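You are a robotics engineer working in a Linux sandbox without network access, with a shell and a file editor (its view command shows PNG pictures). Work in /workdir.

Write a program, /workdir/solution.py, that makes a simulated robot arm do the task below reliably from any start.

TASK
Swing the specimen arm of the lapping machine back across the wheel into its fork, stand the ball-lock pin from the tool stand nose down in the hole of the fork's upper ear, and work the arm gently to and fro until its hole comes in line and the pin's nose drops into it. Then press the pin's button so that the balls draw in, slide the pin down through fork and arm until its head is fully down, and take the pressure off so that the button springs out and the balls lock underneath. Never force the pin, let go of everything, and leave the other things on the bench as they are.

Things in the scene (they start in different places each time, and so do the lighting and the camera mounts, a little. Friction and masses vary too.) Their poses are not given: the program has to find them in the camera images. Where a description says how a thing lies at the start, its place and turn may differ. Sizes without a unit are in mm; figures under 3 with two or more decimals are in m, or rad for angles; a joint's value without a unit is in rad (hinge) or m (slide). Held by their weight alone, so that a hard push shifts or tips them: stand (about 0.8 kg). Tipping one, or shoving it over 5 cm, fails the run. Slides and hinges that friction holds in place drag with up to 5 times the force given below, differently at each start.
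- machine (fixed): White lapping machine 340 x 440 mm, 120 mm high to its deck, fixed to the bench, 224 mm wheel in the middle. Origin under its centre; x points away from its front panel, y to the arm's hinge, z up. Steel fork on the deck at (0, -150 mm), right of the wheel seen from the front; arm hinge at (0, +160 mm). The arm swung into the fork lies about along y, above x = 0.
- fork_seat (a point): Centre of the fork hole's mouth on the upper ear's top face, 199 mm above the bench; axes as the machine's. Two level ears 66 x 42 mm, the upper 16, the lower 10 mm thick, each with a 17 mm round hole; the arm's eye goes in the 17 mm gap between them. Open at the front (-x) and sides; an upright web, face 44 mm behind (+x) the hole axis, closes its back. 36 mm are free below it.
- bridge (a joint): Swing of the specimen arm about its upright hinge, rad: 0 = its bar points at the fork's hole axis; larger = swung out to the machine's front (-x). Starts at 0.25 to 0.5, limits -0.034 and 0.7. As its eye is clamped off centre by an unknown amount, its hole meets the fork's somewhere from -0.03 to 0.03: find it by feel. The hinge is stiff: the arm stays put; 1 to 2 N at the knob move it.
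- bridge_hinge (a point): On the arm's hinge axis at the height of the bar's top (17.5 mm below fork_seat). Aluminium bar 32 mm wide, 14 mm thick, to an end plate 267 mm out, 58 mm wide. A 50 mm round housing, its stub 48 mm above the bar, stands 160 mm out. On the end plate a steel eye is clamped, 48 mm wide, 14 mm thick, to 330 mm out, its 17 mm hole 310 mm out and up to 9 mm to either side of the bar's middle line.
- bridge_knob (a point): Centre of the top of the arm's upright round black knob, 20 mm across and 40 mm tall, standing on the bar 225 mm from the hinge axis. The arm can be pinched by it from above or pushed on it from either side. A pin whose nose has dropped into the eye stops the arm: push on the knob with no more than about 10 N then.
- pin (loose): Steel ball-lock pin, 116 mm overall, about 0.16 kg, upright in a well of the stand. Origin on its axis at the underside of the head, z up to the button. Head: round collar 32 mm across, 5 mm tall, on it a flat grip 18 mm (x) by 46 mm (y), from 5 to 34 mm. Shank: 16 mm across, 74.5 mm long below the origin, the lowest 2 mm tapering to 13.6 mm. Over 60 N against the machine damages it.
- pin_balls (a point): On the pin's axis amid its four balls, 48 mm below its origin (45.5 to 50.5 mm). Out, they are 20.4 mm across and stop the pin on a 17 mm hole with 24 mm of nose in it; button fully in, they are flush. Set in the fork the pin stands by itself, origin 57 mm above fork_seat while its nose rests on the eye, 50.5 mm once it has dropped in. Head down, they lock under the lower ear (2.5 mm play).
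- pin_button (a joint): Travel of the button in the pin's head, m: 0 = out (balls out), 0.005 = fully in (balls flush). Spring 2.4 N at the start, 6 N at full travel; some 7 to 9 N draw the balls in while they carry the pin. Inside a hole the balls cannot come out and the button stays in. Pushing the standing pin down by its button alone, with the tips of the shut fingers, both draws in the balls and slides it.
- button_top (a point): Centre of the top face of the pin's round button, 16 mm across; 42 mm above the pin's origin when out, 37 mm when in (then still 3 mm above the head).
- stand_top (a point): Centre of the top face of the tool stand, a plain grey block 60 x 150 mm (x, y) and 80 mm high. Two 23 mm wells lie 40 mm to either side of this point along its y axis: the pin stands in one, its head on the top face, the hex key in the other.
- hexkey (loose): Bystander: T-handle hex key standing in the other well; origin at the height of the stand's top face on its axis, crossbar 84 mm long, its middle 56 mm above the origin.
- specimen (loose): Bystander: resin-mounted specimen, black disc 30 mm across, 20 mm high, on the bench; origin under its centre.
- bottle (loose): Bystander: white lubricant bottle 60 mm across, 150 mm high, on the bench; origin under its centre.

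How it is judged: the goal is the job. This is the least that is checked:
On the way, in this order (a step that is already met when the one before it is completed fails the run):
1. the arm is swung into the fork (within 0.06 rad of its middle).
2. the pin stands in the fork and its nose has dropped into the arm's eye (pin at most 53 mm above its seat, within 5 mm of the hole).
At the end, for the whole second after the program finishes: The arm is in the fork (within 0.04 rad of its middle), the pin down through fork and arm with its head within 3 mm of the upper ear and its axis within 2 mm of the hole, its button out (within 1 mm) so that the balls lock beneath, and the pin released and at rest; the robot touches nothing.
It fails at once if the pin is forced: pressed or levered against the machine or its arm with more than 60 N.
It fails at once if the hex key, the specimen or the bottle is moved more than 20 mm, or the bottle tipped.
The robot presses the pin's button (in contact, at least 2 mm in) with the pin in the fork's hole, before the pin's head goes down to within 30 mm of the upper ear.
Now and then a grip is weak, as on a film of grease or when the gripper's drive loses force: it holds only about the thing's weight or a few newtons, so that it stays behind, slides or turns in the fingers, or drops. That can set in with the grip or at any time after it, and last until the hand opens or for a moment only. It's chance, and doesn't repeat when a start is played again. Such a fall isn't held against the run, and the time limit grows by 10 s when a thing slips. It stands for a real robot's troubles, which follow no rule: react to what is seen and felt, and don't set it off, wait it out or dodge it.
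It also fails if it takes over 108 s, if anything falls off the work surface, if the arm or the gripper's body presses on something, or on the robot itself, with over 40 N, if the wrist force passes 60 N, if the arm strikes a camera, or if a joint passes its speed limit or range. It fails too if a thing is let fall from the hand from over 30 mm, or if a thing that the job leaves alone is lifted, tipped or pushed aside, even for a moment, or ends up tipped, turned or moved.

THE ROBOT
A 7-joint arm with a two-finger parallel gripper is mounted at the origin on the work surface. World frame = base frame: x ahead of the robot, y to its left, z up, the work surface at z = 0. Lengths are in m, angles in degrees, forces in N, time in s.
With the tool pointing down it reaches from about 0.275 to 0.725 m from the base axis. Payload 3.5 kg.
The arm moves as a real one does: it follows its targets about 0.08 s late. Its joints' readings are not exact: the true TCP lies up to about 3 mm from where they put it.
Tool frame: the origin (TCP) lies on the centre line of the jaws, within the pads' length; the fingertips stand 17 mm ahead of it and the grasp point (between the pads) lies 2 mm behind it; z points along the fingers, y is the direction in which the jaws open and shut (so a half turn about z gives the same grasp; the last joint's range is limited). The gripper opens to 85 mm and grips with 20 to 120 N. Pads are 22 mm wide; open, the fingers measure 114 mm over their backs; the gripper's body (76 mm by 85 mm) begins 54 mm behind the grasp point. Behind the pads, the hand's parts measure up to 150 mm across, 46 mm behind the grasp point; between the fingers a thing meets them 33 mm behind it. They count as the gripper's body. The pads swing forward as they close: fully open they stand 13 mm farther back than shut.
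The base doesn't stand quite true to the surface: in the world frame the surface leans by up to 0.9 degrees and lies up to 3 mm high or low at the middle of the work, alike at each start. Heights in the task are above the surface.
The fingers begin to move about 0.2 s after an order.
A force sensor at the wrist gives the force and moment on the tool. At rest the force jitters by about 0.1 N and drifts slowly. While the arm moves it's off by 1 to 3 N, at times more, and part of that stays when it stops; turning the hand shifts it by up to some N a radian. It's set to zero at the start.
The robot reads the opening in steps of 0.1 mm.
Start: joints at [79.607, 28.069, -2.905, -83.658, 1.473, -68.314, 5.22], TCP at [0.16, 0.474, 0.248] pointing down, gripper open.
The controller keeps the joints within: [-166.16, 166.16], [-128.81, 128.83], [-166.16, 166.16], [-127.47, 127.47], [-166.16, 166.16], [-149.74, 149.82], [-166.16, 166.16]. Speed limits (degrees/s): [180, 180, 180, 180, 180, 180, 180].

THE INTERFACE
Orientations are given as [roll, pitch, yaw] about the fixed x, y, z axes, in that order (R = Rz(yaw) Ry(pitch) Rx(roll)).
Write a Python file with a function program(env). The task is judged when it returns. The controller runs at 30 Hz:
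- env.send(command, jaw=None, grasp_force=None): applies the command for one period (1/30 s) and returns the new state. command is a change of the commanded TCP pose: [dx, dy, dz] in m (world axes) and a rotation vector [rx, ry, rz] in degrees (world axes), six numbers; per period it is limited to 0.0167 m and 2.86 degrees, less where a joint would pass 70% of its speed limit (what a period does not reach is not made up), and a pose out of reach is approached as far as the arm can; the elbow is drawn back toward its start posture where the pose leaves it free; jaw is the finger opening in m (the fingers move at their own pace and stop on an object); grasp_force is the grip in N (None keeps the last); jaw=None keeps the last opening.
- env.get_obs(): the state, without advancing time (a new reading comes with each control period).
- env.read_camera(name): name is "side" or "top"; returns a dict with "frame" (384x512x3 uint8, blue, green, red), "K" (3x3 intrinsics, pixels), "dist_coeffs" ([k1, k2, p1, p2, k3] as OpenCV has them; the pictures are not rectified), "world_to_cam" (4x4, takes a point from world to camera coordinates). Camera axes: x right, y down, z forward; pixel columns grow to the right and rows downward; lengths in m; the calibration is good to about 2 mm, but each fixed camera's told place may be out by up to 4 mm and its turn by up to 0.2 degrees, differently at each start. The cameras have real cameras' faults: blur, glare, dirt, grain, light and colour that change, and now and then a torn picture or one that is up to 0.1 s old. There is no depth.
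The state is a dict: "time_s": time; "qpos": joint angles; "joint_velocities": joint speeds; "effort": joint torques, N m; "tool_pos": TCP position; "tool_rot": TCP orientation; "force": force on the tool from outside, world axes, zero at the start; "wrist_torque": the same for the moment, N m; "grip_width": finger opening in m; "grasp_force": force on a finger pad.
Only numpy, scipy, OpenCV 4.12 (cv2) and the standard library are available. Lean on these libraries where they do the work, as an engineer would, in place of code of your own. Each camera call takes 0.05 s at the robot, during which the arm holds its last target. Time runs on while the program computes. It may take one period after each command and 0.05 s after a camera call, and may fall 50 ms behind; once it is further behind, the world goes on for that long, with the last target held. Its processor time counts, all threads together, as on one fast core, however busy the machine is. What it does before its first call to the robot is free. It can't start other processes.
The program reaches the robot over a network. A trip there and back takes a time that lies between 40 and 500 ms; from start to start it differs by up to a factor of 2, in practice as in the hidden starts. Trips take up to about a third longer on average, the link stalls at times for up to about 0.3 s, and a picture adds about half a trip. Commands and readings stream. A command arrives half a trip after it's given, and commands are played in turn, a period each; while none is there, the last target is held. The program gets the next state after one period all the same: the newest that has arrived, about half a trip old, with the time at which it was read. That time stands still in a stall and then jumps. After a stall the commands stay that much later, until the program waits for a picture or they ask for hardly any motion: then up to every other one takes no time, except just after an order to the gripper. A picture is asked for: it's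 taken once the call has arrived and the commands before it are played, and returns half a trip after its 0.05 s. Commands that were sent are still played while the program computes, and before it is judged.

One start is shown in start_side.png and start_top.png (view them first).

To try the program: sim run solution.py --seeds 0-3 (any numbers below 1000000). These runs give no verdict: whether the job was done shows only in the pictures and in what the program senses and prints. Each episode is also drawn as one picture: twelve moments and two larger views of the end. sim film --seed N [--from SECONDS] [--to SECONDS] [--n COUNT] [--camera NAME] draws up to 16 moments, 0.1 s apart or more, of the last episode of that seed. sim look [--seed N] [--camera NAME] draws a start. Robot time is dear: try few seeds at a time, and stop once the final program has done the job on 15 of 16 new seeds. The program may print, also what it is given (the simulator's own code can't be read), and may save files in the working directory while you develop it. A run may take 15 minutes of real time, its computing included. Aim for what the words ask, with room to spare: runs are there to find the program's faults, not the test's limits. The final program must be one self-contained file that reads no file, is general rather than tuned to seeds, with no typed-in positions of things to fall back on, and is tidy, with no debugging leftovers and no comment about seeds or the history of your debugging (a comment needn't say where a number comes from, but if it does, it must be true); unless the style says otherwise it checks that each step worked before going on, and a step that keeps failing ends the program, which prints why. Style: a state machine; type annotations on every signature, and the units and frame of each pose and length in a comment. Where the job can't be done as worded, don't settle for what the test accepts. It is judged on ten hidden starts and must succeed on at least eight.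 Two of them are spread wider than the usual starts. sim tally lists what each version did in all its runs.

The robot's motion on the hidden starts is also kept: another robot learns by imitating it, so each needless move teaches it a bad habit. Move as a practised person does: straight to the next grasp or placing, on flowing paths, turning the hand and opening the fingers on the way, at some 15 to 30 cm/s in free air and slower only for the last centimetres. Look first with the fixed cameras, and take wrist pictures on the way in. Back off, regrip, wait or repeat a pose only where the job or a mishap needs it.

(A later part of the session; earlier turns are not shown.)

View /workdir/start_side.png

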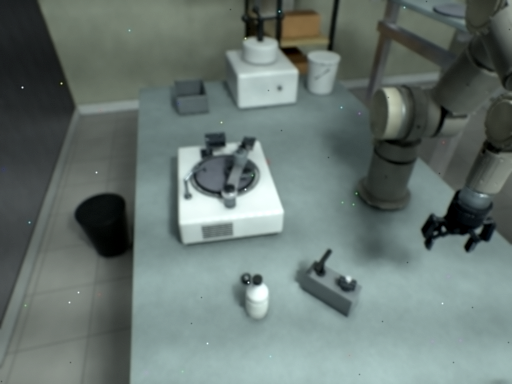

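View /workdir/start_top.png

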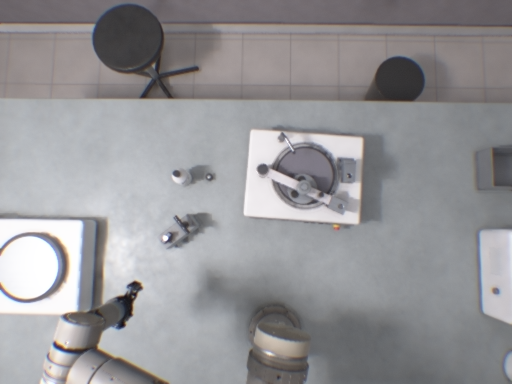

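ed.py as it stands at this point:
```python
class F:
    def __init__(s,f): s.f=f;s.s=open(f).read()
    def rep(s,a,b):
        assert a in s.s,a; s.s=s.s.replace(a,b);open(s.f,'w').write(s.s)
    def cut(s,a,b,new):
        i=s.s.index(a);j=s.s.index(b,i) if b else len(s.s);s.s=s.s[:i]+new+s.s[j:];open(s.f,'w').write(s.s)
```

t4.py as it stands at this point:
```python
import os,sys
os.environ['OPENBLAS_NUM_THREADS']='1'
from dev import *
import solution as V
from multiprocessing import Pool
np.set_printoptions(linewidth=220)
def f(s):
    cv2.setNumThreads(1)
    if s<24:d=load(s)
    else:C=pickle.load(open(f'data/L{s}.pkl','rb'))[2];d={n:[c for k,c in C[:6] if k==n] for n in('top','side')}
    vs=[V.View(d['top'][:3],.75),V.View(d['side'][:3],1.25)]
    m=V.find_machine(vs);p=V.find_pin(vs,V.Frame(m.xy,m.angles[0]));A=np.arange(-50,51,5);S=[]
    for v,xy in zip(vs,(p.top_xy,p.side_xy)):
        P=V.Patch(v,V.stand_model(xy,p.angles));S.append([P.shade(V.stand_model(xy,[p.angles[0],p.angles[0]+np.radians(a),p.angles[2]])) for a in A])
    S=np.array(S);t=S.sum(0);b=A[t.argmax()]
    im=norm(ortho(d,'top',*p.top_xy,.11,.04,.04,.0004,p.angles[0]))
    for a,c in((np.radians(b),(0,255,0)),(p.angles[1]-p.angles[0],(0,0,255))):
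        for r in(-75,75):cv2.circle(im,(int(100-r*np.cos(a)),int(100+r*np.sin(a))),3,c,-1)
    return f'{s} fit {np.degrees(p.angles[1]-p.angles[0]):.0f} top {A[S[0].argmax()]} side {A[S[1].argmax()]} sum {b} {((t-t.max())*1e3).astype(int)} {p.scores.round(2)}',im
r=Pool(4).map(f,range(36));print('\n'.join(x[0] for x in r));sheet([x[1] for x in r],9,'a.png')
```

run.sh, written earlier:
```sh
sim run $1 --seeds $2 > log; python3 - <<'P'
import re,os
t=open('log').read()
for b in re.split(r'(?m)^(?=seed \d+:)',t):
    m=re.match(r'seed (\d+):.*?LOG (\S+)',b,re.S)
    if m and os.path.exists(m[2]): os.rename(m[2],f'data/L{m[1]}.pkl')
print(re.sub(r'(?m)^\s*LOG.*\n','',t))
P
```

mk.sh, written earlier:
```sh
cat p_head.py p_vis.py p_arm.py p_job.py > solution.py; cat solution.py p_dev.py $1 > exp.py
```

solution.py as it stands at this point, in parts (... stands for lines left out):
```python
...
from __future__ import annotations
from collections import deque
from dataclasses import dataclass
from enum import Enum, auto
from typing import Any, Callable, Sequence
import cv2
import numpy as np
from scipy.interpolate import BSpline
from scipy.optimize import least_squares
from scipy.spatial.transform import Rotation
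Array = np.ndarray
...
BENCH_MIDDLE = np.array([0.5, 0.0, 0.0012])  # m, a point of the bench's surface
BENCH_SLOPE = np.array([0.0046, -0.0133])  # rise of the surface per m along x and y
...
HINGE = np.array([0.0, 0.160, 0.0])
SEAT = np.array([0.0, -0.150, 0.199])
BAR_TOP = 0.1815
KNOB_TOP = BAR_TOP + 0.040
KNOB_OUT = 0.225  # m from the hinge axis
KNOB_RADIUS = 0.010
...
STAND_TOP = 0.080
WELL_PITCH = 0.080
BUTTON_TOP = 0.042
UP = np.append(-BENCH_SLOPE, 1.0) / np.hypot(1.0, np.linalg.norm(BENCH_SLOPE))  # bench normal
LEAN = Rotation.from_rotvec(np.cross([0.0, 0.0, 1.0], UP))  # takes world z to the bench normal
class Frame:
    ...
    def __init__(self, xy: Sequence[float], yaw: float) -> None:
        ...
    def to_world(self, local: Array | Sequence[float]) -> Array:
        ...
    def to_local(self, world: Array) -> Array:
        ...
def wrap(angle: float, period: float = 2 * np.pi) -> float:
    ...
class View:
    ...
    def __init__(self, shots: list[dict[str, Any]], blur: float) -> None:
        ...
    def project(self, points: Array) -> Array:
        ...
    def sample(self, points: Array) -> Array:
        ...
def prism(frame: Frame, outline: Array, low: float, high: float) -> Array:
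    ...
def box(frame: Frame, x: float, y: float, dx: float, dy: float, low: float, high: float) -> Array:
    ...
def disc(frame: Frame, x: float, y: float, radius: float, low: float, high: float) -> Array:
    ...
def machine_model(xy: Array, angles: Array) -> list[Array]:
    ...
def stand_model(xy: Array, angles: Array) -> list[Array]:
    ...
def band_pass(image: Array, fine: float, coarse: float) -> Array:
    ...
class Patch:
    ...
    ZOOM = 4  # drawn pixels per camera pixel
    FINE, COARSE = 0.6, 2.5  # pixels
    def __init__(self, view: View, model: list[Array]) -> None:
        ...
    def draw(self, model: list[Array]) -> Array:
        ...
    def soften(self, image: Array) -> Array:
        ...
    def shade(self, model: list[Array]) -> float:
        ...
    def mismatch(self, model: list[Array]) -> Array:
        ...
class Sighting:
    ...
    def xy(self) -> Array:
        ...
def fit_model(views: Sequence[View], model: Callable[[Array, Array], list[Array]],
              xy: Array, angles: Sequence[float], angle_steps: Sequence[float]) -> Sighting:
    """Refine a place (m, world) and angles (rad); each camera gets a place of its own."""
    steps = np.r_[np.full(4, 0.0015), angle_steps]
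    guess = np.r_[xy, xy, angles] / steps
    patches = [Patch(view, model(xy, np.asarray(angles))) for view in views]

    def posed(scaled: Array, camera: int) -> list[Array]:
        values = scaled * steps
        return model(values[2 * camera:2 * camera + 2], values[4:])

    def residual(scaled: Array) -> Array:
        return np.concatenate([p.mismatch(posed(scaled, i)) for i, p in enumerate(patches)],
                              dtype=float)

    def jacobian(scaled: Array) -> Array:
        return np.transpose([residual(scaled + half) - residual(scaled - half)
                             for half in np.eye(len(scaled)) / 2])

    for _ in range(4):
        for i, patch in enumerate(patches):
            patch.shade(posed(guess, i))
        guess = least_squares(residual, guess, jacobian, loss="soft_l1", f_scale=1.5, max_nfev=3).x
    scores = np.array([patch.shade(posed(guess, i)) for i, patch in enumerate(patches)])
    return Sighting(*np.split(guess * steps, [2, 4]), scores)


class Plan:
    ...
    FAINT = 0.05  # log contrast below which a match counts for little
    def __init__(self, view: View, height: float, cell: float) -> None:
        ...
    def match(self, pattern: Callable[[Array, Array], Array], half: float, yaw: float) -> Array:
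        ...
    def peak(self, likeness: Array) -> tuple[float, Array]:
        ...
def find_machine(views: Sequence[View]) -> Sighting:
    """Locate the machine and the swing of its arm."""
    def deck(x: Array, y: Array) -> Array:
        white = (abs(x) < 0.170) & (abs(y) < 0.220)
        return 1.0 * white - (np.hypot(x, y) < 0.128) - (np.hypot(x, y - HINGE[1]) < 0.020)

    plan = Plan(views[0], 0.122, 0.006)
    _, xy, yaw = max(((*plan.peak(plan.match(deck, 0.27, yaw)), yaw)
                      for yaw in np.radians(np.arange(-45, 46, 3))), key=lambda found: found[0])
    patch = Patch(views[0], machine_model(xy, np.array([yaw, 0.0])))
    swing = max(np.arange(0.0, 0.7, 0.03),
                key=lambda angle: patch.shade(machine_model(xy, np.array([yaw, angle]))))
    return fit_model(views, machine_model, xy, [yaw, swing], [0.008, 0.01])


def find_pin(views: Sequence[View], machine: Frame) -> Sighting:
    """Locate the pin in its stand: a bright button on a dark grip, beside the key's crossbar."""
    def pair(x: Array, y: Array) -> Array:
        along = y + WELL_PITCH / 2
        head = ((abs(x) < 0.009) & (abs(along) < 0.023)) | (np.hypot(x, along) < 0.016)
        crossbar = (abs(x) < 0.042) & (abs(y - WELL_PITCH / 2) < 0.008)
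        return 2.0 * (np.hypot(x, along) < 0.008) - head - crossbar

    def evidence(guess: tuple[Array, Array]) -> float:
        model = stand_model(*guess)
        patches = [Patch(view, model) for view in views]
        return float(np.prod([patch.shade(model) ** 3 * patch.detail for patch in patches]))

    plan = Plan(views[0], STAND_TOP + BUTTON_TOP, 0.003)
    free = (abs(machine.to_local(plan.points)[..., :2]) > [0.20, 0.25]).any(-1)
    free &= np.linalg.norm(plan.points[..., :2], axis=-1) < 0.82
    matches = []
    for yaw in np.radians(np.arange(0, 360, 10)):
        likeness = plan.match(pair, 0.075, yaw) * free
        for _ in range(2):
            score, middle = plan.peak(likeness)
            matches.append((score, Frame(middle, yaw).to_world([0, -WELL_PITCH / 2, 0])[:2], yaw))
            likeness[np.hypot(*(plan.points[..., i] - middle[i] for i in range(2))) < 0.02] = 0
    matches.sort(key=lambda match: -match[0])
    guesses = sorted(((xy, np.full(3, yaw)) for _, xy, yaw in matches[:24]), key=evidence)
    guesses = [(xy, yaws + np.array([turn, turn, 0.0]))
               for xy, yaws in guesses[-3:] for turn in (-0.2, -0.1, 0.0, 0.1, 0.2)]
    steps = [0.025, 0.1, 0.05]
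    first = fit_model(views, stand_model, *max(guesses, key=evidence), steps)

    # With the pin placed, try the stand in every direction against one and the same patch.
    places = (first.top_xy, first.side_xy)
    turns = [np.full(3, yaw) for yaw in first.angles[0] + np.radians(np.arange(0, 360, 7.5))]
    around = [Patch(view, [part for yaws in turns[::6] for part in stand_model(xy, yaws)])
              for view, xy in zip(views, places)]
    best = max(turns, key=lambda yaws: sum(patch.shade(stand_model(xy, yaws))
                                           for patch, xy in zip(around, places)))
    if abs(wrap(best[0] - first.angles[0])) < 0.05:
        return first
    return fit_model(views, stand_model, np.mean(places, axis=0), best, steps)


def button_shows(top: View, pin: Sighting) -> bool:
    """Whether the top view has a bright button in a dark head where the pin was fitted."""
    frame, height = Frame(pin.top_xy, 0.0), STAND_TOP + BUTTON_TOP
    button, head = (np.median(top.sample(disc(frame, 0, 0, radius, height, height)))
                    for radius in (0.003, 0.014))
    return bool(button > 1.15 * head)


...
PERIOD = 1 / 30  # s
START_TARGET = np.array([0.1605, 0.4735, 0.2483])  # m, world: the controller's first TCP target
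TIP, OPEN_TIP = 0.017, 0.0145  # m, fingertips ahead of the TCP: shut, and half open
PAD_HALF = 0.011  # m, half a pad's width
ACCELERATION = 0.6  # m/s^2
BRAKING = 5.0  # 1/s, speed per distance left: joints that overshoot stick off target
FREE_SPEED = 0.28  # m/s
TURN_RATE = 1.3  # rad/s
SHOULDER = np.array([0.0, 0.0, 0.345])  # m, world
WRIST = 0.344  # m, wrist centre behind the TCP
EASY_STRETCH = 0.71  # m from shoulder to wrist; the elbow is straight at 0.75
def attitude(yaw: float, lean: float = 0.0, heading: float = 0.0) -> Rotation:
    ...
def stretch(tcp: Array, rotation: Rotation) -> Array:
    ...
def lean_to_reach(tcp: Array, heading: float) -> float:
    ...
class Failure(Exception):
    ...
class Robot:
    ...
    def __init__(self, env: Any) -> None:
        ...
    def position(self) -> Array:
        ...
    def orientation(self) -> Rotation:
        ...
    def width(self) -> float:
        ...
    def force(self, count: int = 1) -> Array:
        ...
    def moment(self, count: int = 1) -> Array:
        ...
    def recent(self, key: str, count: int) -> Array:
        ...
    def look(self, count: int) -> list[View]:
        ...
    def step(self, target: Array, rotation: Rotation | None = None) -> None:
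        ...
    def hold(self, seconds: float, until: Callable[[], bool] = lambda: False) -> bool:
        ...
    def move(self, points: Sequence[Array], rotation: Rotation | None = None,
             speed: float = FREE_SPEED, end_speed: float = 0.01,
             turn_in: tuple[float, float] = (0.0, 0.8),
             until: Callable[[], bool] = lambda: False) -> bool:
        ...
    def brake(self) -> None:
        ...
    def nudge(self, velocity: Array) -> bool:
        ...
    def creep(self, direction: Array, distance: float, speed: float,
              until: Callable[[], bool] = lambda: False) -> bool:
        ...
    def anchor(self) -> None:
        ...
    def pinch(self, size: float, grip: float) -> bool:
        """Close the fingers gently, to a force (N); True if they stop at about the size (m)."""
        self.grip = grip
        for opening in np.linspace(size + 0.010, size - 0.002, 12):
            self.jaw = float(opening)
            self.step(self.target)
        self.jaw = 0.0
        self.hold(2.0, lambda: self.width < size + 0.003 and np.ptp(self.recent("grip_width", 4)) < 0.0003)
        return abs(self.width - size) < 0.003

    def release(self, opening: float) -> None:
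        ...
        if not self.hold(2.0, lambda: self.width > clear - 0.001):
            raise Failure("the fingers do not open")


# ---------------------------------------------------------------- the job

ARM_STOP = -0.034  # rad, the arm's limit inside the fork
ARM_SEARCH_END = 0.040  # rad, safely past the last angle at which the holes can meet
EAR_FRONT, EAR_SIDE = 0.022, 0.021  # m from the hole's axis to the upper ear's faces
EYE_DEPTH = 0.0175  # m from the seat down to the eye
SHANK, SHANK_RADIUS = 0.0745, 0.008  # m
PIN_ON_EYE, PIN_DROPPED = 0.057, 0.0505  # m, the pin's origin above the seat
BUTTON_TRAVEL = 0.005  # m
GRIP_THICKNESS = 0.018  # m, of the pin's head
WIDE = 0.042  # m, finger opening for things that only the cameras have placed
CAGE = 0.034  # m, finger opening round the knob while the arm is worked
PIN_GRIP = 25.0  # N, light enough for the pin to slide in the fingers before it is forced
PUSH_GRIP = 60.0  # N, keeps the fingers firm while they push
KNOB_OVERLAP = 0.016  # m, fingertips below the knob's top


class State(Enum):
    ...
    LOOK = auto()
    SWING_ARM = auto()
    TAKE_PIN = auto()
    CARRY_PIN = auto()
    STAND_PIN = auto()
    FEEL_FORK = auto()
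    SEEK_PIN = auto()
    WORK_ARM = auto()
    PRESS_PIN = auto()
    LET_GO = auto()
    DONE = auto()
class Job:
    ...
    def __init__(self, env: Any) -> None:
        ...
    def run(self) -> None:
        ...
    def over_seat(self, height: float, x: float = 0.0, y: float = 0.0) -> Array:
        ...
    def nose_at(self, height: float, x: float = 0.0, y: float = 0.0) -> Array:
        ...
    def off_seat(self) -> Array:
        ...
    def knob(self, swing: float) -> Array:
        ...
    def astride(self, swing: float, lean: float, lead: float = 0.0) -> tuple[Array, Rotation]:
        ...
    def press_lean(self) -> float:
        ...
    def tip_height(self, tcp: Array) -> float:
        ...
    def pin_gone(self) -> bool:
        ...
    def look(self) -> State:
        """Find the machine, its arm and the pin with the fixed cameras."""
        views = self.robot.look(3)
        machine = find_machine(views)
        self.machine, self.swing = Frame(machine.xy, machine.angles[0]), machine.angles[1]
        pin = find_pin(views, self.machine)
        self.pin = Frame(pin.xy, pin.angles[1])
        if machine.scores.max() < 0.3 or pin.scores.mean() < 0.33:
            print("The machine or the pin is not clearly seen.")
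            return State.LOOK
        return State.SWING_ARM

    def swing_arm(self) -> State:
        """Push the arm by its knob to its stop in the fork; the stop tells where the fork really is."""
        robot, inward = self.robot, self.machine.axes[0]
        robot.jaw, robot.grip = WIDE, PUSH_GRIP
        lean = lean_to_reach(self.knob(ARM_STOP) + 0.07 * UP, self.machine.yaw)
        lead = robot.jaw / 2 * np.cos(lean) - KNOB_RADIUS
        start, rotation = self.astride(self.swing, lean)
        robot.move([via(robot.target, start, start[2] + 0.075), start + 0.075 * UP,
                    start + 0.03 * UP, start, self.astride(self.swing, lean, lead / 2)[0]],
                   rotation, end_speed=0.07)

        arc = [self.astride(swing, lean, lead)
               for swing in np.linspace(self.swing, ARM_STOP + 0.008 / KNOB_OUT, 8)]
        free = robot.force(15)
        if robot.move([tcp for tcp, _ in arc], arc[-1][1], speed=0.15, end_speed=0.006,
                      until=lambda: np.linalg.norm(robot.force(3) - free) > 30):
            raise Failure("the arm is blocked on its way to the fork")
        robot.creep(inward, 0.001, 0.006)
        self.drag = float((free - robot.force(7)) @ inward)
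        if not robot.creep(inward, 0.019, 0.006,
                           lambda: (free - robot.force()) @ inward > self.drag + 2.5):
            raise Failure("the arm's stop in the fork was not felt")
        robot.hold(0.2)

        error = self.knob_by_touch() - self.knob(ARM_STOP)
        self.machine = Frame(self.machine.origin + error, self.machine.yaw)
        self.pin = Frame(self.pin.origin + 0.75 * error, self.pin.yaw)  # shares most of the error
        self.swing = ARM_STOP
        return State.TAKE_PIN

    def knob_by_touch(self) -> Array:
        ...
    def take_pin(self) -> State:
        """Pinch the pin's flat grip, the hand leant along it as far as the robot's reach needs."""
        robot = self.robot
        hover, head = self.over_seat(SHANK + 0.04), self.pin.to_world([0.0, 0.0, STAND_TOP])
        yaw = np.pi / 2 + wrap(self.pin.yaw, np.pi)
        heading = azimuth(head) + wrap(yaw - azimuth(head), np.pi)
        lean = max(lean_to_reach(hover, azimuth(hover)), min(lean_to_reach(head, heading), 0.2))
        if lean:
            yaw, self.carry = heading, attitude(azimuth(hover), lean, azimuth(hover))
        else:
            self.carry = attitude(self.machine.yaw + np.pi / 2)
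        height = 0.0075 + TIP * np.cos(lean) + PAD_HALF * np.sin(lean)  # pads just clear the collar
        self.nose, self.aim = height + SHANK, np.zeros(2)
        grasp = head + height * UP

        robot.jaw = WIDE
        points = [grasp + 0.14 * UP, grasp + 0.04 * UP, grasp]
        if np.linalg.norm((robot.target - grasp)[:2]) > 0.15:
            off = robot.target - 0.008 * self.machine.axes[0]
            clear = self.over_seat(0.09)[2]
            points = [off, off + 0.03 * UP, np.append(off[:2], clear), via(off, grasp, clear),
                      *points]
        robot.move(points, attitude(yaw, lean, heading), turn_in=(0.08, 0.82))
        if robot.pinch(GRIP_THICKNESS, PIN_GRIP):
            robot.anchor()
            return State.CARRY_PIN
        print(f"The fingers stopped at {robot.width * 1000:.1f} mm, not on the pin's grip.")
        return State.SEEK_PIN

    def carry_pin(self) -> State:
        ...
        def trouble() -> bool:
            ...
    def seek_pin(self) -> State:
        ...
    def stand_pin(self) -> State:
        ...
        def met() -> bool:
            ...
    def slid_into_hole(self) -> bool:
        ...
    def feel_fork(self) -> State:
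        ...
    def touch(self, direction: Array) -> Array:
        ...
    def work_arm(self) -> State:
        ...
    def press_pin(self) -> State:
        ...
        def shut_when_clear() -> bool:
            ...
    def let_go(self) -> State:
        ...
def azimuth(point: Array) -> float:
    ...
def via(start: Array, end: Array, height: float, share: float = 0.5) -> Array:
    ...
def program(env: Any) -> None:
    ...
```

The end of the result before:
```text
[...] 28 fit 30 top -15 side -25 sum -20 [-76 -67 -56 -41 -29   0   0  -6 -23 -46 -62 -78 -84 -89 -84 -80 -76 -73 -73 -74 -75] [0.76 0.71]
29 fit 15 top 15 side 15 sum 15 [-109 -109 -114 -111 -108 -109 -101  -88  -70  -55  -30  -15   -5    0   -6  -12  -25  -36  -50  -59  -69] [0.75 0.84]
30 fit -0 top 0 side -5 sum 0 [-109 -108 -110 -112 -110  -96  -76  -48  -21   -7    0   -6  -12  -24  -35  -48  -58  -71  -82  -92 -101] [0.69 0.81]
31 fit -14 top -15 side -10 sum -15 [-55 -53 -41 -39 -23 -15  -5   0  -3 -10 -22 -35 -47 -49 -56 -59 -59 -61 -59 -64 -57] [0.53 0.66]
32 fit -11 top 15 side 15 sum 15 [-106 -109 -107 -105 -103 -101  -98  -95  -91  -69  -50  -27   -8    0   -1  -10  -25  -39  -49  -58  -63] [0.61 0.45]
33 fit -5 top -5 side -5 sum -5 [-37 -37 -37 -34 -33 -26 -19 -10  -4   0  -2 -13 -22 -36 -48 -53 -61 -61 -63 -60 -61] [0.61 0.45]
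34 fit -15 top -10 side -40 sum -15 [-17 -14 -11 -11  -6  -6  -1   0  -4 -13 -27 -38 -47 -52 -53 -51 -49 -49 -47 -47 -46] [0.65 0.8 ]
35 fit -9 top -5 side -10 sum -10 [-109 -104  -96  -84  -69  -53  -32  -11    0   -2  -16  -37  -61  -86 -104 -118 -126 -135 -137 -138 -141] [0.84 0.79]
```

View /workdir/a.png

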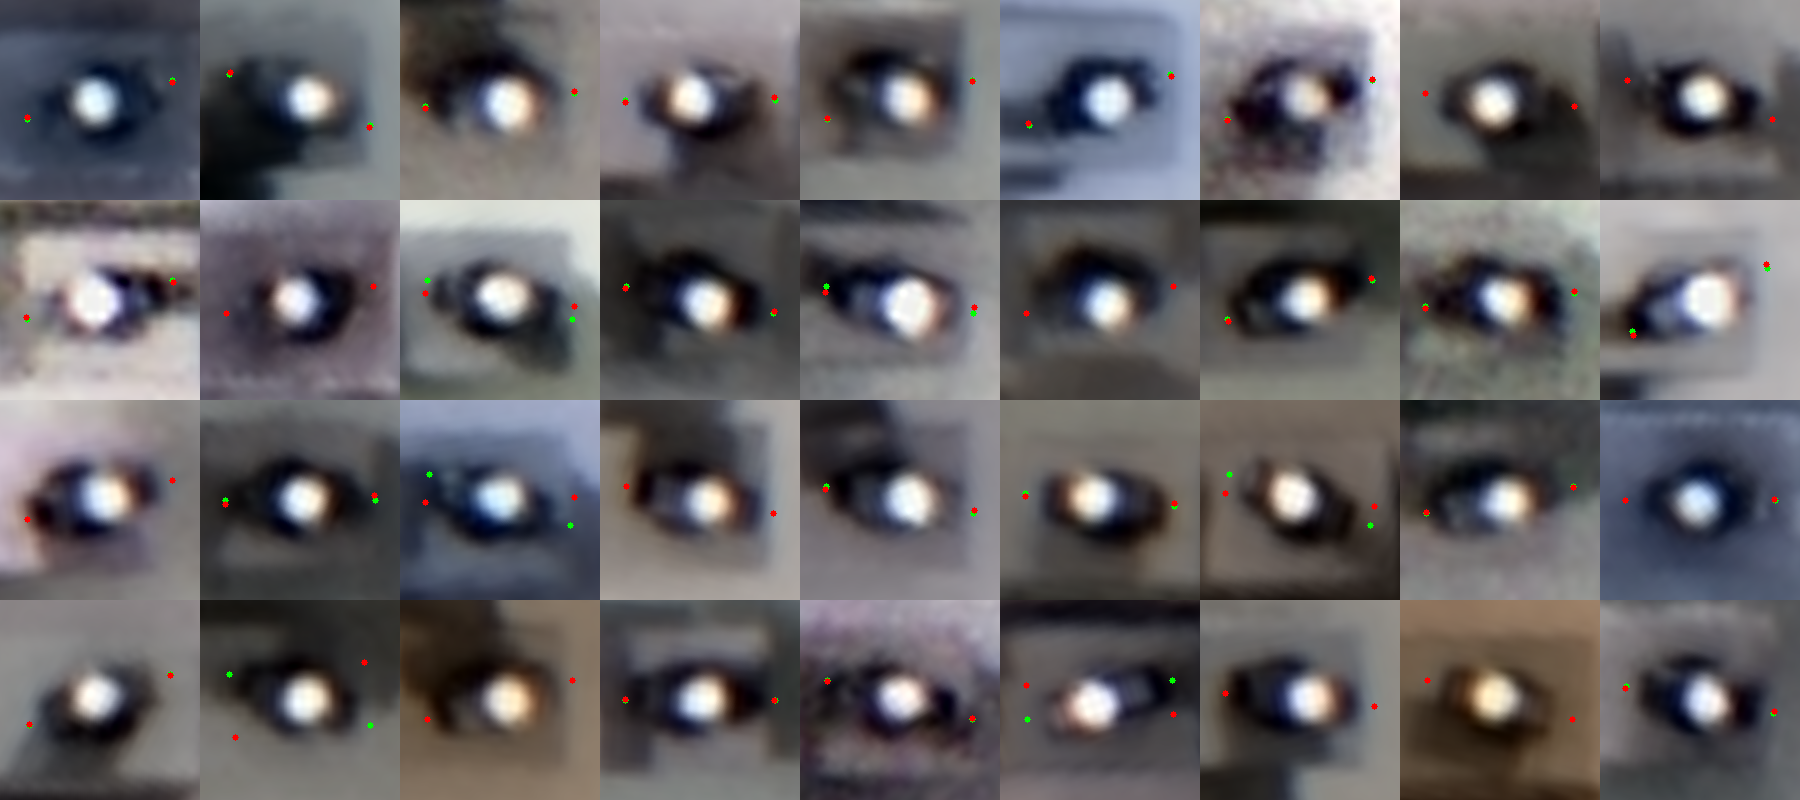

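```bash
cd /workdir; python3 - <<'E'
from ed import F
f=F('p_vis.py')
f.cut("    # With the pin placed","def button_shows",'''    # A local fit can settle on a wrong turn: scan each yaw afresh, then fit once more.
    places, yaws = (first.top_xy, first.side_xy), np.full(3, first.angles[0])
    for turned, span, step in (([1, 1, 1], 180, 7.5), ([0, 0, 1], 30, 10), ([0, 1, 0], 60, 5)):
        tries = [yaws + np.multiply(turned, turn) for turn in np.radians(np.arange(-span, span + 1, step))]
        fit = np.zeros(len(tries))
        for view, xy in zip(views, places):
            models = [stand_model(xy, angles) for angles in tries]
            patch = Patch(view, sum(models, []))
            fit += [patch.shade(model) for model in models]
        yaws = tries[fit.argmax()]
    return fit_model(views, stand_model, places, yaws, steps)


''')
f.rep("    first = fit_model(views, stand_model, *max(guesses, key=evidence), steps)","    xy, yaws = max(guesses, key=evidence)\n    first = fit_model(views, stand_model, (xy, xy), yaws, steps)")
f.rep("machine_model, xy, [yaw","machine_model, (xy, xy), [yaw")
f.rep("""              xy: Array, angles: Sequence[float], angle_steps: Sequence[float]) -> Sighting:
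    \"\"\"Refine a place (m, world) and angles (rad); each camera gets a place of its own.\"\"\"""","""              places: Sequence[Array], angles: Sequence[float],
              angle_steps: Sequence[float]) -> Sighting:
    \"\"\"Refine a model's place by each camera (xy, m, world) and its angles (rad) by both.\"\"\"""")
f.rep("np.r_[xy, xy, angles] / steps","np.concatenate([*places, angles]) / steps")
f.rep("np.asarray(angles))) for view in views]","np.asarray(angles))) for view, xy in zip(views, places)]")
f=F('p_job.py')
f.rep("ARM_SEARCH_END = 0.040","ARM_SEARCH_END = 0.048")
f.rep("WIDE = 0.042  # m, finger opening for things that only the cameras have placed\n","WIDE = 0.052  # m, finger opening on the way to the pin\nLOOSE = 0.042  # m, finger opening round the knob while only the cameras have placed it\n")
f.rep("WIDE, PUSH_GRIP","LOOSE, PUSH_GRIP")
f.rep("        self.swing = ARM_STOP\n","        self.swing = ARM_STOP\n        robot.creep(-inward, 0.004, 0.06)\n")
f.rep("off = robot.target - 0.008 *","off = robot.target - 0.004 *")
f.rep("if machine.scores.max() < 0.3 or pin.scores.mean() < 0.33:","if machine.scores.max() < 0.3 or pin.scores.mean() < 0.3:")
F('p_arm.py').rep("size + 0.010, size - 0.002, 12","size + 0.012, size - 0.002, 14")
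E
bash mk.sh h2.py; python3 t4.py | awk '{printf "%s:%s/%s %s %s; ",$1,$3,$9,$(NF-1),$NF}'; echo drop > modes; bash run.sh exp.py 21; bash mk.sh; awk 'length>105{print FILENAME": "FNR": "length}' solution.py; sed -n '/- the robot$/,$p' solution.py
```

```text
0:14/15 [0.78 0.67]; 1:-22/-20 [0.56 0.71]; 2:7/5 [0.62 0.89]; 3:2/0 [0.7 0.84]; 4:16/15 [0.81 0.71]; 5:18/20 [0.62 0.62]; 6:16/15 [0.75 0.83]; 7:-5/-5 [0.67 0.64]; 8:-15/-15 [0.69 0.77]; 9:14/15 [0.56 0.58]; 10:11/10 [0.73 0.76]; 11:-14/-15 [0.62 0.74]; 12:-11/-10 [0.62 0.54]; 13:-7/-5 [0.62 0.91]; 14:11/10 [0.58 0.48]; 15:17/20 [0.68 0.83]; 16:7/5 [0.73 0.79]; 17:27/25 [0.53 0.62]; 18:15/15 [0.83 0.84]; 19:2/0 [0.77 0.83]; 20:-16/-15 [0.63 0.78]; 21:-10/-10 [0.72 0.63]; 22:-10/-10 [0.69 0.52]; 23:-3/-5 [0.75 0.79]; 24:-24/-25 [0.66 0.68]; 25:12/10 [0.66 0.83]; 26:-0/0 0.7 ]; 27:20/20 [0.78 0.72]; 28:-21/-20 [0.79 0.76]; 29:16/15 [0.75 0.83]; 30:-0/0 [0.7 0.81]; 31:-13/-15 [0.52 0.67]; 32:16/15 [0.62 0.53]; 33:-5/-5 [0.61 0.45]; 34:-15/-15 0.8 ]; 35:-9/-10 [0.83 0.81]; seed 21: ran (27.38 s, 2.89 s) | {'wrist_N': 18.83, 'joint_speed': 0.31} | 0.0 LOOK | 0.0 SWING_ARM | MODE drop | corr [-0.4 -7.7  0.1] | 10.6 TAKE_PIN | 15.6 CARRY_PIN | The pin slipped out of the fingers. | 19.7 SEEK_PIN | Gave up in SEEK_PIN: the pin has fallen outside its stand, and I cannot set a lying pin upright
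     xy/z N: swing 14/7, take_ 16/12, carry 4/4, seek_ 5/3  min grip 0
solution.py: 337: 107
solution.py: 537: 107
solution.py: 862: 106
# ---------------------------------------------------------------- the robot

PERIOD = 1 / 30  # s
START_TARGET = np.array([0.1605, 0.4735, 0.2483])  # m, world: the controller's first TCP target
TIP, OPEN_TIP = 0.017, 0.0145  # m, fingertips ahead of the TCP: shut, and half open
PAD_HALF = 0.011  # m, half a pad's width
ACCELERATION = 0.6  # m/s^2
BRAKING = 5.0  # 1/s, speed per distance left: joints that overshoot stick off target
FREE_SPEED = 0.28  # m/s
TURN_RATE = 1.3  # rad/s
SHOULDER = np.array([0.0, 0.0, 0.345])  # m, world
WRIST = 0.344  # m, wrist centre behind the TCP
EASY_STRETCH = 0.71  # m from shoulder to wrist; the elbow is straight at 0.75


def attitude(yaw: float, lean: float = 0.0, heading: float = 0.0) -> Rotation:
    """The tool pointing at the bench with its x axis at yaw, then leant to a heading (rad, world)."""
    tilt = Rotation.from_rotvec(lean * np.array([np.sin(heading), -np.cos(heading), 0.0]))
    return LEAN * tilt * Rotation.from_euler("xz", [np.pi, yaw])


def stretch(tcp: Array, rotation: Rotation) -> Array:
    """Distance from shoulder to wrist (m) at TCP poses (m, world)."""
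    return np.linalg.norm(tcp - rotation.apply([0.0, 0.0, WRIST]) - SHOULDER, axis=-1)


def lean_to_reach(tcp: Array, heading: float) -> float:
    """The least lean (rad) to a heading that brings a TCP position (m, world) within easy reach."""
    leans = np.radians(np.arange(0, 23, 2))
    return min(leans, key=lambda lean: max(stretch(tcp, attitude(0.0, lean, heading)), EASY_STRETCH))


class Failure(Exception):
    """A step cannot be completed."""


class Robot:
    """Streams TCP targets and keeps the recent readings."""

    def __init__(self, env: Any) -> None:
        self.env = env
        self.obs = env.get_obs()
        self.target = START_TARGET.copy()  # m, world
        self.rotation = Rotation.from_euler("xz", [180, self.obs["tool_rot"][2]], degrees=True)
        self.speed = 0.0  # m/s, of the target
        self.stride = np.zeros(3)  # m, world, the target's last step
        self.stale = 0  # periods since the last new reading
        self.backlog = 0.0  # periods by which stalls of the link have put the commands behind
        self.jaw: float | None = None  # m, ordered opening
        self.grip: float | None = None  # N, ordered grip
        self.readings: deque[dict[str, Any]] = deque([self.obs], maxlen=90)

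    @property
    def position(self) -> Array:
        """The TCP as read (m, world)."""
        return np.asarray(self.obs["tool_pos"])

    @property
    def orientation(self) -> Rotation:
        """The tool's orientation as read (world)."""
        return Rotation.from_euler("xyz", self.obs["tool_rot"], degrees=True)

    @property
    def width(self) -> float:
        """The finger opening as read (m)."""
        return float(self.obs["grip_width"])

    def force(self, count: int = 1) -> Array:
        """Median of the last readings of the force on the tool (N, world)."""
        return np.median(self.recent("force", count), axis=0)

    def moment(self, count: int = 1) -> Array:
        """Median of the last readings of the moment at the wrist (N m, world)."""
        return np.median(self.recent("wrist_torque", count), axis=0)

    def recent(self, key: str, count: int) -> Array:
        """The last readings of one quantity, oldest first."""
        return np.array([obs[key] for obs in self.readings][-count:])

    def look(self, count: int) -> list[View]:
        """The top and the side view, each from a number of pictures."""
        views = [View([self.env.read_camera(name) for _ in range(count)], blur)
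                 for name, blur in (("top", 0.75), ("side", 1.25))]
        self.speed = 0.0
        return views

    def step(self, target: Array, rotation: Rotation | None = None) -> None:
        """Command a TCP pose (m, world) for one period."""
        rotation = self.rotation if rotation is None else rotation
        change = np.r_[target - self.target, (rotation * self.rotation.inv()).as_rotvec(degrees=True)]
        obs = self.env.send(change, jaw=self.jaw, grasp_force=self.grip)
        self.stale = self.stale + 1 if obs["time_s"] == self.obs["time_s"] else 0
        self.stride, self.speed = change[:3], float(np.linalg.norm(change[:3])) / PERIOD
        self.backlog = max(self.backlog - 0.5 * (self.speed == 0), self.stale * (self.stale > 1))
        self.obs, self.target, self.rotation = obs, np.array(target), rotation
        if not self.stale:
            self.readings.append(obs)

    def hold(self, seconds: float, until: Callable[[], bool] = lambda: False) -> bool:
        """Stay put until a condition holds (True) or the time is up (False)."""
        for _ in range(round(seconds / PERIOD)):
            self.step(self.target)
            if until():
                return True
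        return False

    def move(self, points: Sequence[Array], rotation: Rotation | None = None,
             speed: float = FREE_SPEED, end_speed: float = 0.01,
             turn_in: tuple[float, float] = (0.0, 0.8),
             until: Callable[[], bool] = lambda: False) -> bool:
        """Sweep past points (m, world) to the last one, rounding the corners.

        The hand takes on the rotation over the stretch turn_in of the way (0 to 1). Returns
        True if the condition ended the move early.
        """
        corners = [self.target, *points]
        degree = min(2, len(points))
        knots = np.pad(np.linspace(0, 1, len(corners) - degree + 1), degree, mode="edge")
        path = BSpline(knots, corners, degree)(np.linspace(0, 1, 300))
        legs = np.diff(path, axis=0)
        lengths = np.linalg.norm(legs, axis=1) + 1e-9
        along = np.r_[0, np.cumsum(lengths)]

        first = self.rotation
        turn = np.zeros(3) if rotation is None else (rotation * first.inv()).as_rotvec()
        share = np.interp(along / along[-1], turn_in, (0, 1))
        share = share ** 2 * (3 - 2 * share)

        bend = np.linalg.norm(np.gradient(legs / lengths[:, None], axis=0), axis=1) / lengths
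        reach = stretch(path, Rotation.from_rotvec(np.outer(share, turn)) * first)[1:]
        limit = np.min([np.sqrt(ACCELERATION / (bend + 1e-6)),
                        TURN_RATE * lengths / (np.diff(share) * np.linalg.norm(turn) + 1e-12),
                        np.interp(reach, (EASY_STRETCH, 0.74), (FREE_SPEED, 0.06))], axis=0)
        limit = np.maximum(limit, 0.005)

        done, pace = 0.0, self.speed
        while done < along[-1]:
            ahead = along[1:] - done
            allowed = np.sqrt(limit ** 2 + 2 * ACCELERATION * (ahead - lengths).clip(0))
            pace = min(pace + ACCELERATION * PERIOD, speed, allowed[ahead > 0].min(),
                       end_speed + BRAKING * ahead[-1],
                       np.sqrt(end_speed ** 2 + 2 * ACCELERATION * ahead[-1]))
            done = min(done + pace * PERIOD, along[-1])
            self.step(np.array([np.interp(done, along, axis) for axis in path.T]),
                      Rotation.from_rotvec(turn * np.interp(done, along, share)) * first)
            if until():
                return True
        self.speed = pace
        return False

    def brake(self) -> None:
        """Bring a move that was cut short smoothly to rest."""
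        for stride in np.linspace(self.stride, 0.0, 7)[1:]:
            self.step(self.target + stride)

    def nudge(self, velocity: Array) -> bool:
        """One period at a velocity (m/s, world); or, while the link lags, at rest (False)."""
        prompt = self.backlog < 1
        self.step(self.target + prompt * velocity * PERIOD)
        return prompt

    def creep(self, direction: Array, distance: float, speed: float,
              until: Callable[[], bool] = lambda: False) -> bool:
        """Feel along a direction (world) for a distance (m) or until a condition holds (True)."""
        while distance > 0:
            distance -= self.nudge(speed * direction) * speed * PERIOD
            if until():
                return True
        return False

    def anchor(self) -> None:
        """At rest, take up any commanded motion that the controller has cut short."""
        if np.linalg.norm(self.position - self.target) > 0.003:
            self.target, self.rotation = self.position, self.orientation

    def pinch(self, size: float, grip: float) -> bool:
        """Close the fingers gently, to a force (N); True if they stop at about the size (m)."""
        self.grip = grip
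        for opening in np.linspace(size + 0.012, size - 0.002, 14):
            self.jaw = float(opening)
            self.step(self.target)
        self.jaw = 0.0
        self.hold(2.0, lambda: self.width < size + 0.003 and np.ptp(self.recent("grip_width", 4)) < 0.0003)
        return abs(self.width - size) < 0.003

    def release(self, opening: float) -> None:
        """Open the fingers (m) and wait until they are well clear of what they held."""
        self.jaw = opening
        clear = (self.width + opening) / 2
        if not self.hold(2.0, lambda: self.width > clear - 0.001):
            raise Failure("the fingers do not open")


# ---------------------------------------------------------------- the job

ARM_STOP = -0.034  # rad, the arm's limit inside the fork
ARM_SEARCH_END = 0.048  # rad, safely past the last angle at which the holes can meet
EAR_FRONT, EAR_SIDE = 0.022, 0.021  # m from the hole's axis to the upper ear's faces
EYE_DEPTH = 0.0175  # m from the seat down to the eye
SHANK, SHANK_RADIUS = 0.0745, 0.008  # m
PIN_ON_EYE, PIN_DROPPED = 0.057, 0.0505  # m, the pin's origin above the seat
BUTTON_TRAVEL = 0.005  # m
GRIP_THICKNESS = 0.018  # m, of the pin's head
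WIDE = 0.052  # m, finger opening on the way to the pin
LOOSE = 0.042  # m, finger opening round the knob while only the cameras have placed it
CAGE = 0.034  # m, finger opening round the knob while the arm is worked
PIN_GRIP = 25.0  # N, light enough for the pin to slide in the fingers before it is forced
PUSH_GRIP = 60.0  # N, keeps the fingers firm while they push
KNOB_OVERLAP = 0.016  # m, fingertips below the knob's top


class State(Enum):
    """The steps of the job."""

    LOOK = auto()
    SWING_ARM = auto()
    TAKE_PIN = auto()
    CARRY_PIN = auto()
    STAND_PIN = auto()
    FEEL_FORK = auto()
    SEEK_PIN = auto()
    WORK_ARM = auto()
    PRESS_PIN = auto()
    LET_GO = auto()
    DONE = auto()


class Job:
    """The state machine: each state's method does its step, checks it and names the next state."""

    machine: Frame
    pin: Frame  # on the bench under the pin, y along its grip
    swing: float  # rad, of the arm as seen
    drag: float  # N at the knob that move the arm
    carry: Rotation  # of the tool, world, while it holds the pin over the fork
    nose: float  # m from the TCP down to the held pin's nose
    slipped: bool  # whether the grip on the pin has given since it was taken

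    def __init__(self, env: Any) -> None:
        self.robot = Robot(env)
        self.aim = np.zeros(2)  # m, machine frame: TCP off the seat with the nose over the hole
        self.outward = True  # whether the arm is next to be worked out of the fork or into it

    def run(self) -> None:
        """Step through the states until the job is done or a step keeps failing."""
        state, visits = State.LOOK, dict.fromkeys(State, 0)
        try:
            while state is not State.DONE:
                visits[state] += 1
                if visits[state] > 4:
                    raise Failure("the step keeps failing")
                print(f"{self.robot.obs['time_s']:5.1f} s  {state.name}")
                state = getattr(self, state.name.lower())()
            print("Done: the pin is down through fork and arm, its button out.")
        except Failure as failure:
            print(f"Gave up in {state.name}: {failure}")

    # Places and readings

    def over_seat(self, height: float, x: float = 0.0, y: float = 0.0) -> Array:
        """World point (m) at an offset from the fork's seat (m, machine frame)."""
        return self.machine.to_world(SEAT + [x, y, height])

    def nose_at(self, height: float, x: float = 0.0, y: float = 0.0) -> Array:
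        """TCP (m, world) that puts the held pin's nose at an offset from the seat (m, machine frame)."""
        return self.over_seat(height + self.nose, x + self.aim[0], y + self.aim[1])

    def off_seat(self) -> Array:
        """The TCP as read, from the seat (m, machine frame)."""
        return self.machine.to_local(self.robot.position) - SEAT

    def knob(self, swing: float) -> Array:
        """The knob's axis at the height of the fingertips (m, world) for a swing (rad)."""
        return self.machine.to_world(
            HINGE + [-KNOB_OUT * np.sin(swing), -KNOB_OUT * np.cos(swing), KNOB_TOP - KNOB_OVERLAP])

    def astride(self, swing: float, lean: float, lead: float = 0.0) -> tuple[Array, Rotation]:
        """TCP pose (m, world) with a finger either side of the knob, lead (m) nearer the fork."""
        heading = self.machine.yaw - swing
        rotation = attitude(heading + np.pi / 2, lean, heading)
        tips = self.knob(swing) + lead * np.array([np.cos(heading), np.sin(heading), 0.0])
        return tips - rotation.apply([0.0, 0.0, OPEN_TIP]), rotation

    def press_lean(self) -> float:
        """The lean (rad) with which the fingers reach over the standing pin."""
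        return lean_to_reach(self.over_seat(PIN_ON_EYE + BUTTON_TOP + TIP + 0.015), self.machine.yaw)

    def tip_height(self, tcp: Array) -> float:
        """Height above the seat (m) of the shut fingers' lowest edge, for a TCP (m, world)."""
        down = -self.robot.rotation.apply([0.0, 0.0, 1.0]) @ UP
        return float((tcp - self.over_seat(0.0)) @ UP - TIP * down - 0.004 * np.sqrt(abs(1 - down ** 2)))
< truncated lines 297-300 >
...     return self.robot.width < 0.012

    # States

    def look(self) -> State:
        """Find the machine, its arm and the pin with the fixed cameras."""
        views = self.robot.look(3)
        machine = find_machine(views)
        self.machine, self.swing = Frame(machine.xy, machine.angles[0]), machine.angles[1]
        pin = find_pin(views, self.machine)
        self.pin = Frame(pin.xy, pin.angles[1])
        if machine.scores.max() < 0.3 or pin.scores.mean() < 0.3:
            print("The machine or the pin is not clearly seen.")
            return State.LOOK
        return State.SWING_ARM

    def swing_arm(self) -> State:
        """Push the arm by its knob to its stop in the fork; the stop tells where the fork really is."""
        robot, inward = self.robot, self.machine.axes[0]
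        robot.jaw, robot.grip = LOOSE, PUSH_GRIP
        lean = lean_to_reach(self.knob(ARM_STOP) + 0.07 * UP, self.machine.yaw)
        lead = robot.jaw / 2 * np.cos(lean) - KNOB_RADIUS
        start, rotation = self.astride(self.swing, lean)
        robot.move([via(robot.target, start, start[2] + 0.075), start + 0.075 * UP,
                    start + 0.03 * UP, start, self.astride(self.swing, lean, lead / 2)[0]],
                   rotation, end_speed=0.07)

        arc = [self.astride(swing, lean, lead)
               for swing in np.linspace(self.swing, ARM_STOP + 0.008 / KNOB_OUT, 8)]
        free = robot.force(15)
        if robot.move([tcp for tcp, _ in arc], arc[-1][1], speed=0.15, end_speed=0.006,
                      until=lambda: np.linalg.norm(robot.force(3) - free) > 30):
            raise Failure("the arm is blocked on its way to the fork")
        robot.creep(inward, 0.001, 0.006)
        self.drag = float((free - robot.force(7)) @ inward)
        if not robot.creep(inward, 0.019, 0.006,
                           lambda: (free - robot.force()) @ inward > self.drag + 2.5):
            raise Failure("the arm's stop in the fork was not felt")
        robot.hold(0.2)

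        error = self.knob_by_touch() - self.knob(ARM_STOP)
        self.machine = Frame(self.machine.origin + error, self.machine.yaw)
        self.pin = Frame(self.pin.origin + 0.75 * error, self.pin.yaw)  # shares most of the error
        self.swing = ARM_STOP
        robot.creep(-inward, 0.004, 0.06)
        return State.TAKE_PIN

    def knob_by_touch(self) -> Array:
        """The knob's axis (m, world), from the force and twist of a pad that has just met its stop."""
        robot, tool = self.robot, self.robot.orientation
        force = tool.inv().apply(robot.recent("force", 25))
        twist = tool.inv().apply(robot.recent("wrist_torque", 25))[:, 2]
        pad = -robot.width / 2
        across = np.polyfit(force[:, 1], twist + pad * force[:, 0], 1)[0]
        contact = robot.position + tool.apply([np.clip(across, -PAD_HALF, PAD_HALF), pad, OPEN_TIP])
        return contact + KNOB_RADIUS * self.machine.axes[0]

    def take_pin(self) -> State:
        """Pinch the pin's flat grip, the hand leant along it as far as the robot's reach needs."""
        robot = self.robot
        hover, head = self.over_seat(SHANK + 0.04), self.pin.to_world([0.0, 0.0, STAND_TOP])
        yaw = np.pi / 2 + wrap(self.pin.yaw, np.pi)
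        heading = azimuth(head) + wrap(yaw - azimuth(head), np.pi)
        lean = max(lean_to_reach(hover, azimuth(hover)), min(lean_to_reach(head, heading), 0.2))
        if lean:
            yaw, self.carry = heading, attitude(azimuth(hover), lean, azimuth(hover))
        else:
            self.carry = attitude(self.machine.yaw + np.pi / 2)
        height = 0.0075 + TIP * np.cos(lean) + PAD_HALF * np.sin(lean)  # pads just clear the collar
        self.nose, self.aim = height + SHANK, np.zeros(2)
        grasp = head + height * UP

        robot.jaw = WIDE
        points = [grasp + 0.14 * UP, grasp + 0.04 * UP, grasp]
        if np.linalg.norm((robot.target - grasp)[:2]) > 0.15:
            off = robot.target - 0.004 * self.machine.axes[0]
            clear = self.over_seat(0.09)[2]
            points = [off, off + 0.03 * UP, np.append(off[:2], clear), via(off, grasp, clear),
                      *points]
        robot.move(points, attitude(yaw, lean, heading), turn_in=(0.08, 0.82))
        if robot.pinch(GRIP_THICKNESS, PIN_GRIP):
            robot.anchor()
            return State.CARRY_PIN
        print(f"The fingers stopped at {robot.width * 1000:.1f} mm, not on the pin's grip.")
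        return State.SEEK_PIN

    def carry_pin(self) -> State:
        """Draw the pin from its well and bring its nose to just above the fork's hole."""
        robot = self.robot
        grasp, over = robot.target, self.nose_at(0.05)
        width, squeeze, self.slipped = robot.width, robot.obs["grasp_force"], False

        def trouble() -> bool:
            self.slipped |= abs(robot.width - width) > 0.0002 or robot.obs["grasp_force"] < squeeze - 6
            return self.pin_gone() or (self.slipped and np.linalg.norm(robot.target - end) < 0.09)

        end = self.nose_at(0.012)
        way = [grasp + 0.07 * UP, grasp + 0.12 * UP, via(grasp, over, over[2] - 0.01, 0.1),
               via(grasp, over, over[2] + 0.025), over, self.nose_at(0.025), end]
        robot.move([grasp + 0.008 * UP], speed=0.03, end_speed=0.03, until=trouble)
        if not robot.move(way, self.carry, end_speed=0.025, turn_in=(0.14, 0.85), until=trouble):
            return State.STAND_PIN
        if not self.pin_gone():
            print("The grip gave a little: the pin may hang lower in the fingers.")
            robot.move([over, self.nose_at(0.028)], self.carry)
            return State.STAND_PIN
        lost_at = robot.position
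        print("The pin slipped out of the fingers.")
        robot.brake()
        robot.release(WIDE)
        if np.linalg.norm(lost_at - grasp) < 0.105:
            return State.TAKE_PIN
        return State.WORK_ARM if np.linalg.norm((lost_at - over)[:2]) < 0.003 else State.SEEK_PIN

    def seek_pin(self) -> State:
        """Draw the hand out of the cameras' way and see whether the pin stands in its well."""
        robot = self.robot
        robot.release(WIDE)
        height = max(robot.target[2], START_TARGET[2])
        robot.move([np.append(robot.target[:2], height + 0.02), via(robot.target, START_TARGET, height),
                    START_TARGET], attitude(azimuth(START_TARGET)), turn_in=(0.2, 1.0))
        views = robot.look(3)
        pin = find_pin(views, self.machine)
        if not button_shows(views[0], pin):
            raise Failure("the pin has fallen outside its stand, and I cannot set a lying pin upright")
        if np.linalg.norm(pin.xy - self.pin.origin[:2]) < 0.015:
            self.pin = Frame(self.pin.origin, pin.angles[1])  # the same well, already placed by touch
        else:
            self.pin = Frame(pin.xy, pin.angles[1])
        return State.TAKE_PIN

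    def stand_pin(self) -> State:
        """Lower the nose into the hole, yielding sideways, until it is at the eye; let go."""
        robot = self.robot
        free = robot.force(9)

        def met() -> bool:
            return (robot.force(2) - free) @ UP > 5

        if self.slipped:
            robot.creep(-UP, (robot.target - self.nose_at(0.003)) @ UP, 0.007, met)
        if not (met() or robot.move([self.nose_at(0.0012)], speed=0.025, end_speed=0.003, until=met)):
            free = robot.force(7)
        blocked = 0
        while (robot.target - self.nose_at(0.0005 - EYE_DEPTH)) @ UP > 0 and not self.pin_gone():
            height = self.off_seat()[2] - self.nose
            push = (robot.force(2) - free) @ self.machine.axes.T
            blocked += push[2] > 3.5
            on_taper = -0.005 < height < -0.0007
            if blocked > (45 if on_taper else 1):
                if height > -0.005 and not self.slid_into_hole():
                    return State.FEEL_FORK
                break
            give = 0.0007 * np.clip(push[:2] - np.clip(push[:2], -0.6, 0.6), -4, 4)
            sink = np.interp(height, (-0.003, -0.0008), (0.016, 0.003))
            robot.nudge(np.append(give, -sink * np.interp(push[2], (2, 6), (1, 0))) @ self.machine.axes)
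        robot.release(CAGE)
        return State.WORK_ARM

    def slid_into_hole(self) -> bool:
        """The nose stopped early: is it on the ear, or in the hole with the pin low in the fingers?"""
        robot, side = self.robot, self.machine.axes[1]
        if abs(self.off_seat()[2] - self.nose) < 0.001:
            return False
        robot.hold(0.4)
        stop, self.nose = robot.position, self.off_seat()[2]
        robot.move([stop + 0.006 * UP])
        robot.hold(0.4)
        level = robot.moment(3)
        if not robot.creep(side, 0.006, 0.005, lambda: np.linalg.norm(robot.moment(2) - level) > 0.3):
            return False
        robot.move([stop + 0.001 * UP], speed=0.02)
        robot.hold(0.2)
        return True

    def feel_fork(self) -> State:
        """The nose missed the hole: touch the upper ear's side and front with it to find the hole."""
        robot, at = self.robot, self.nose_at
        low, near, far = -0.007, 0.038, 0.042
        robot.move([at(0.012), at(0.012, 0, far), at(low, 0, far), at(low, 0, near)], end_speed=0.006)
        self.aim[1] = self.touch(-self.machine.axes[1])[1] - EAR_SIDE - SHANK_RADIUS
        robot.move([at(low, -0.003, near), at(low, -far, near), at(low, -far), at(low, -near)],
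                   end_speed=0.006)
        self.aim[0] = self.touch(self.machine.axes[0])[0] + EAR_FRONT + SHANK_RADIUS
        robot.move([at(low, -near), at(0.016, -near), at(0.018), at(0.008)], end_speed=0.03)
        return State.STAND_PIN

    def touch(self, direction: Array) -> Array:
        """Move the held pin sideways (world) until it touches; returns off_seat() at that moment."""
        robot = self.robot
        robot.creep(direction, 0.001, 0.006)
        level = robot.moment(5)
        if not robot.creep(direction, 0.026, 0.006,
                           lambda: np.linalg.norm(robot.moment() - level) > 0.15):
            raise Failure("the fork's ear was not felt")
        return self.off_seat()

    def work_arm(self) -> State:
        """Ease the arm to and fro until the pin's nose drops into the eye and stops it."""
        robot, inward, lean = self.robot, self.machine.axes[0], self.press_lean()
        skew = KNOB_OVERLAP * np.tan(lean)
        leads = {True: KNOB_RADIUS + skew - CAGE / 2 / np.cos(lean),  # at which a pad meets the knob
                 False: CAGE / 2 * np.cos(lean) - KNOB_RADIUS}
        middle, rotation = self.astride(self.swing, lean, skew / 2)
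        near, _ = self.astride(self.swing, lean, 0.6 * leads[self.outward] + 0.2 * skew)
        over = self.over_seat(PIN_ON_EYE + BUTTON_TOP + TIP + 0.02)
        rise = (over - robot.target) @ UP * UP
        robot.jaw, robot.grip = CAGE, PUSH_GRIP
        robot.move([robot.target + 0.5 * rise, robot.target + rise, middle + (over - middle) @ UP * UP,
                    middle + 0.04 * UP, middle, near], rotation, turn_in=(0.17, 0.75), end_speed=0.004)
        free = robot.force(7)
        for _ in range(3):
            way = -inward if self.outward else inward
            end, _ = self.astride(ARM_SEARCH_END if self.outward else ARM_STOP, lean, leads[self.outward])
            held = robot.creep(way, (end - robot.target) @ way + 0.003, 0.003,
                               lambda: (free - robot.force()) @ way > self.drag + 1.8)
            at_zero, _ = self.astride(0.0, lean, leads[self.outward])
            self.swing = float((at_zero - robot.position) @ inward) / KNOB_OUT
            if held:
                print(f"The arm is held at {self.swing:.3f} rad.")
                robot.creep(-way, 0.0055, 0.06)
                return State.PRESS_PIN
            self.outward = not self.outward
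        raise Failure("the pin's nose does not drop into the eye")

    def press_pin(self) -> State:
        """Push the pin home by its button with the tips of the shut fingers."""
        robot = self.robot
        top = self.over_seat(PIN_ON_EYE + BUTTON_TOP + 0.001, 0.002 if self.outward else -0.002)
        top -= robot.rotation.apply([0.0, 0.0, TIP])
        start = robot.target

        def shut_when_clear() -> bool:
            if (robot.target - start) @ UP > 0.025:
                robot.jaw = 0.0
            return False

        robot.move([start + 0.04 * UP, start + ((top - start) @ UP + 0.025) * UP, top + 0.025 * UP, top],
                   end_speed=0.009, until=shut_when_clear)
        free, felt = robot.force(5), False
        for _ in range(round(15 / PERIOD)):
            height, load = self.tip_height(robot.position), (robot.force(2) - free) @ UP
            felt |= load > 2.2
            if load > 2.2 and height > PIN_DROPPED + BUTTON_TOP + 0.003:
                print("The button stands high: the nose is still on the eye.")
                self.outward |= self.swing < ARM_STOP + 0.004
                return State.WORK_ARM
            if load > 7 and height < BUTTON_TOP - BUTTON_TRAVEL + 0.0015:
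                return State.LET_GO
            if load > 25 or height < BUTTON_TOP - BUTTON_TRAVEL - 0.0015:
                break
            # Slowly until the nose is in the lower ear, and again as the head comes down.
            sink = np.interp(self.tip_height(robot.target), (0.038, 0.044, 0.072, 0.076),
                             (0.003, 0.025, 0.025, 0.009))
            robot.nudge(-UP * min(sink, np.interp(load, (6, 10), (0.025, 0.002))))
        robot.move([top])
        if not felt:
            raise Failure("the pin is not in the fork")
        print("The pin does not slide home: easing the arm the other way.")
        self.outward = not self.outward
        return State.WORK_ARM

    def let_go(self) -> State:
        """Take the pressure off, feel the button follow the fingers out, and move clear."""
        robot = self.robot
        bottom = robot.position
        robot.creep(UP, 0.008, 0.015)
        robot.move([robot.target + 0.04 * UP])
        rise = (robot.recent("tool_pos", 45) - bottom) @ UP
        load = (robot.recent("force", 45) - robot.force(5)) @ UP
        spring = load[(rise > 0.0015) & (rise < BUTTON_TRAVEL - 0.001)]
        if spring.size and spring.max() < 1.5:
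            print("The button did not spring out.")
            return State.PRESS_PIN
        return State.DONE


def azimuth(point: Array) -> float:
    """Direction (rad) of a world point from the robot's base."""
    return float(np.arctan2(point[1], point[0]))


def via(start: Array, end: Array, height: float, share: float = 0.5) -> Array:
    """A world point (m) part of the way between two, at a height and an easy distance from the base."""
    xy = (start + share * (end - start))[:2]
    radius = np.linalg.norm(xy)
    return np.append(xy / radius * np.clip(radius, 0.42, 0.60), height)


def program(env: Any) -> None:
    """Do the job."""
    Job(env).run()
```

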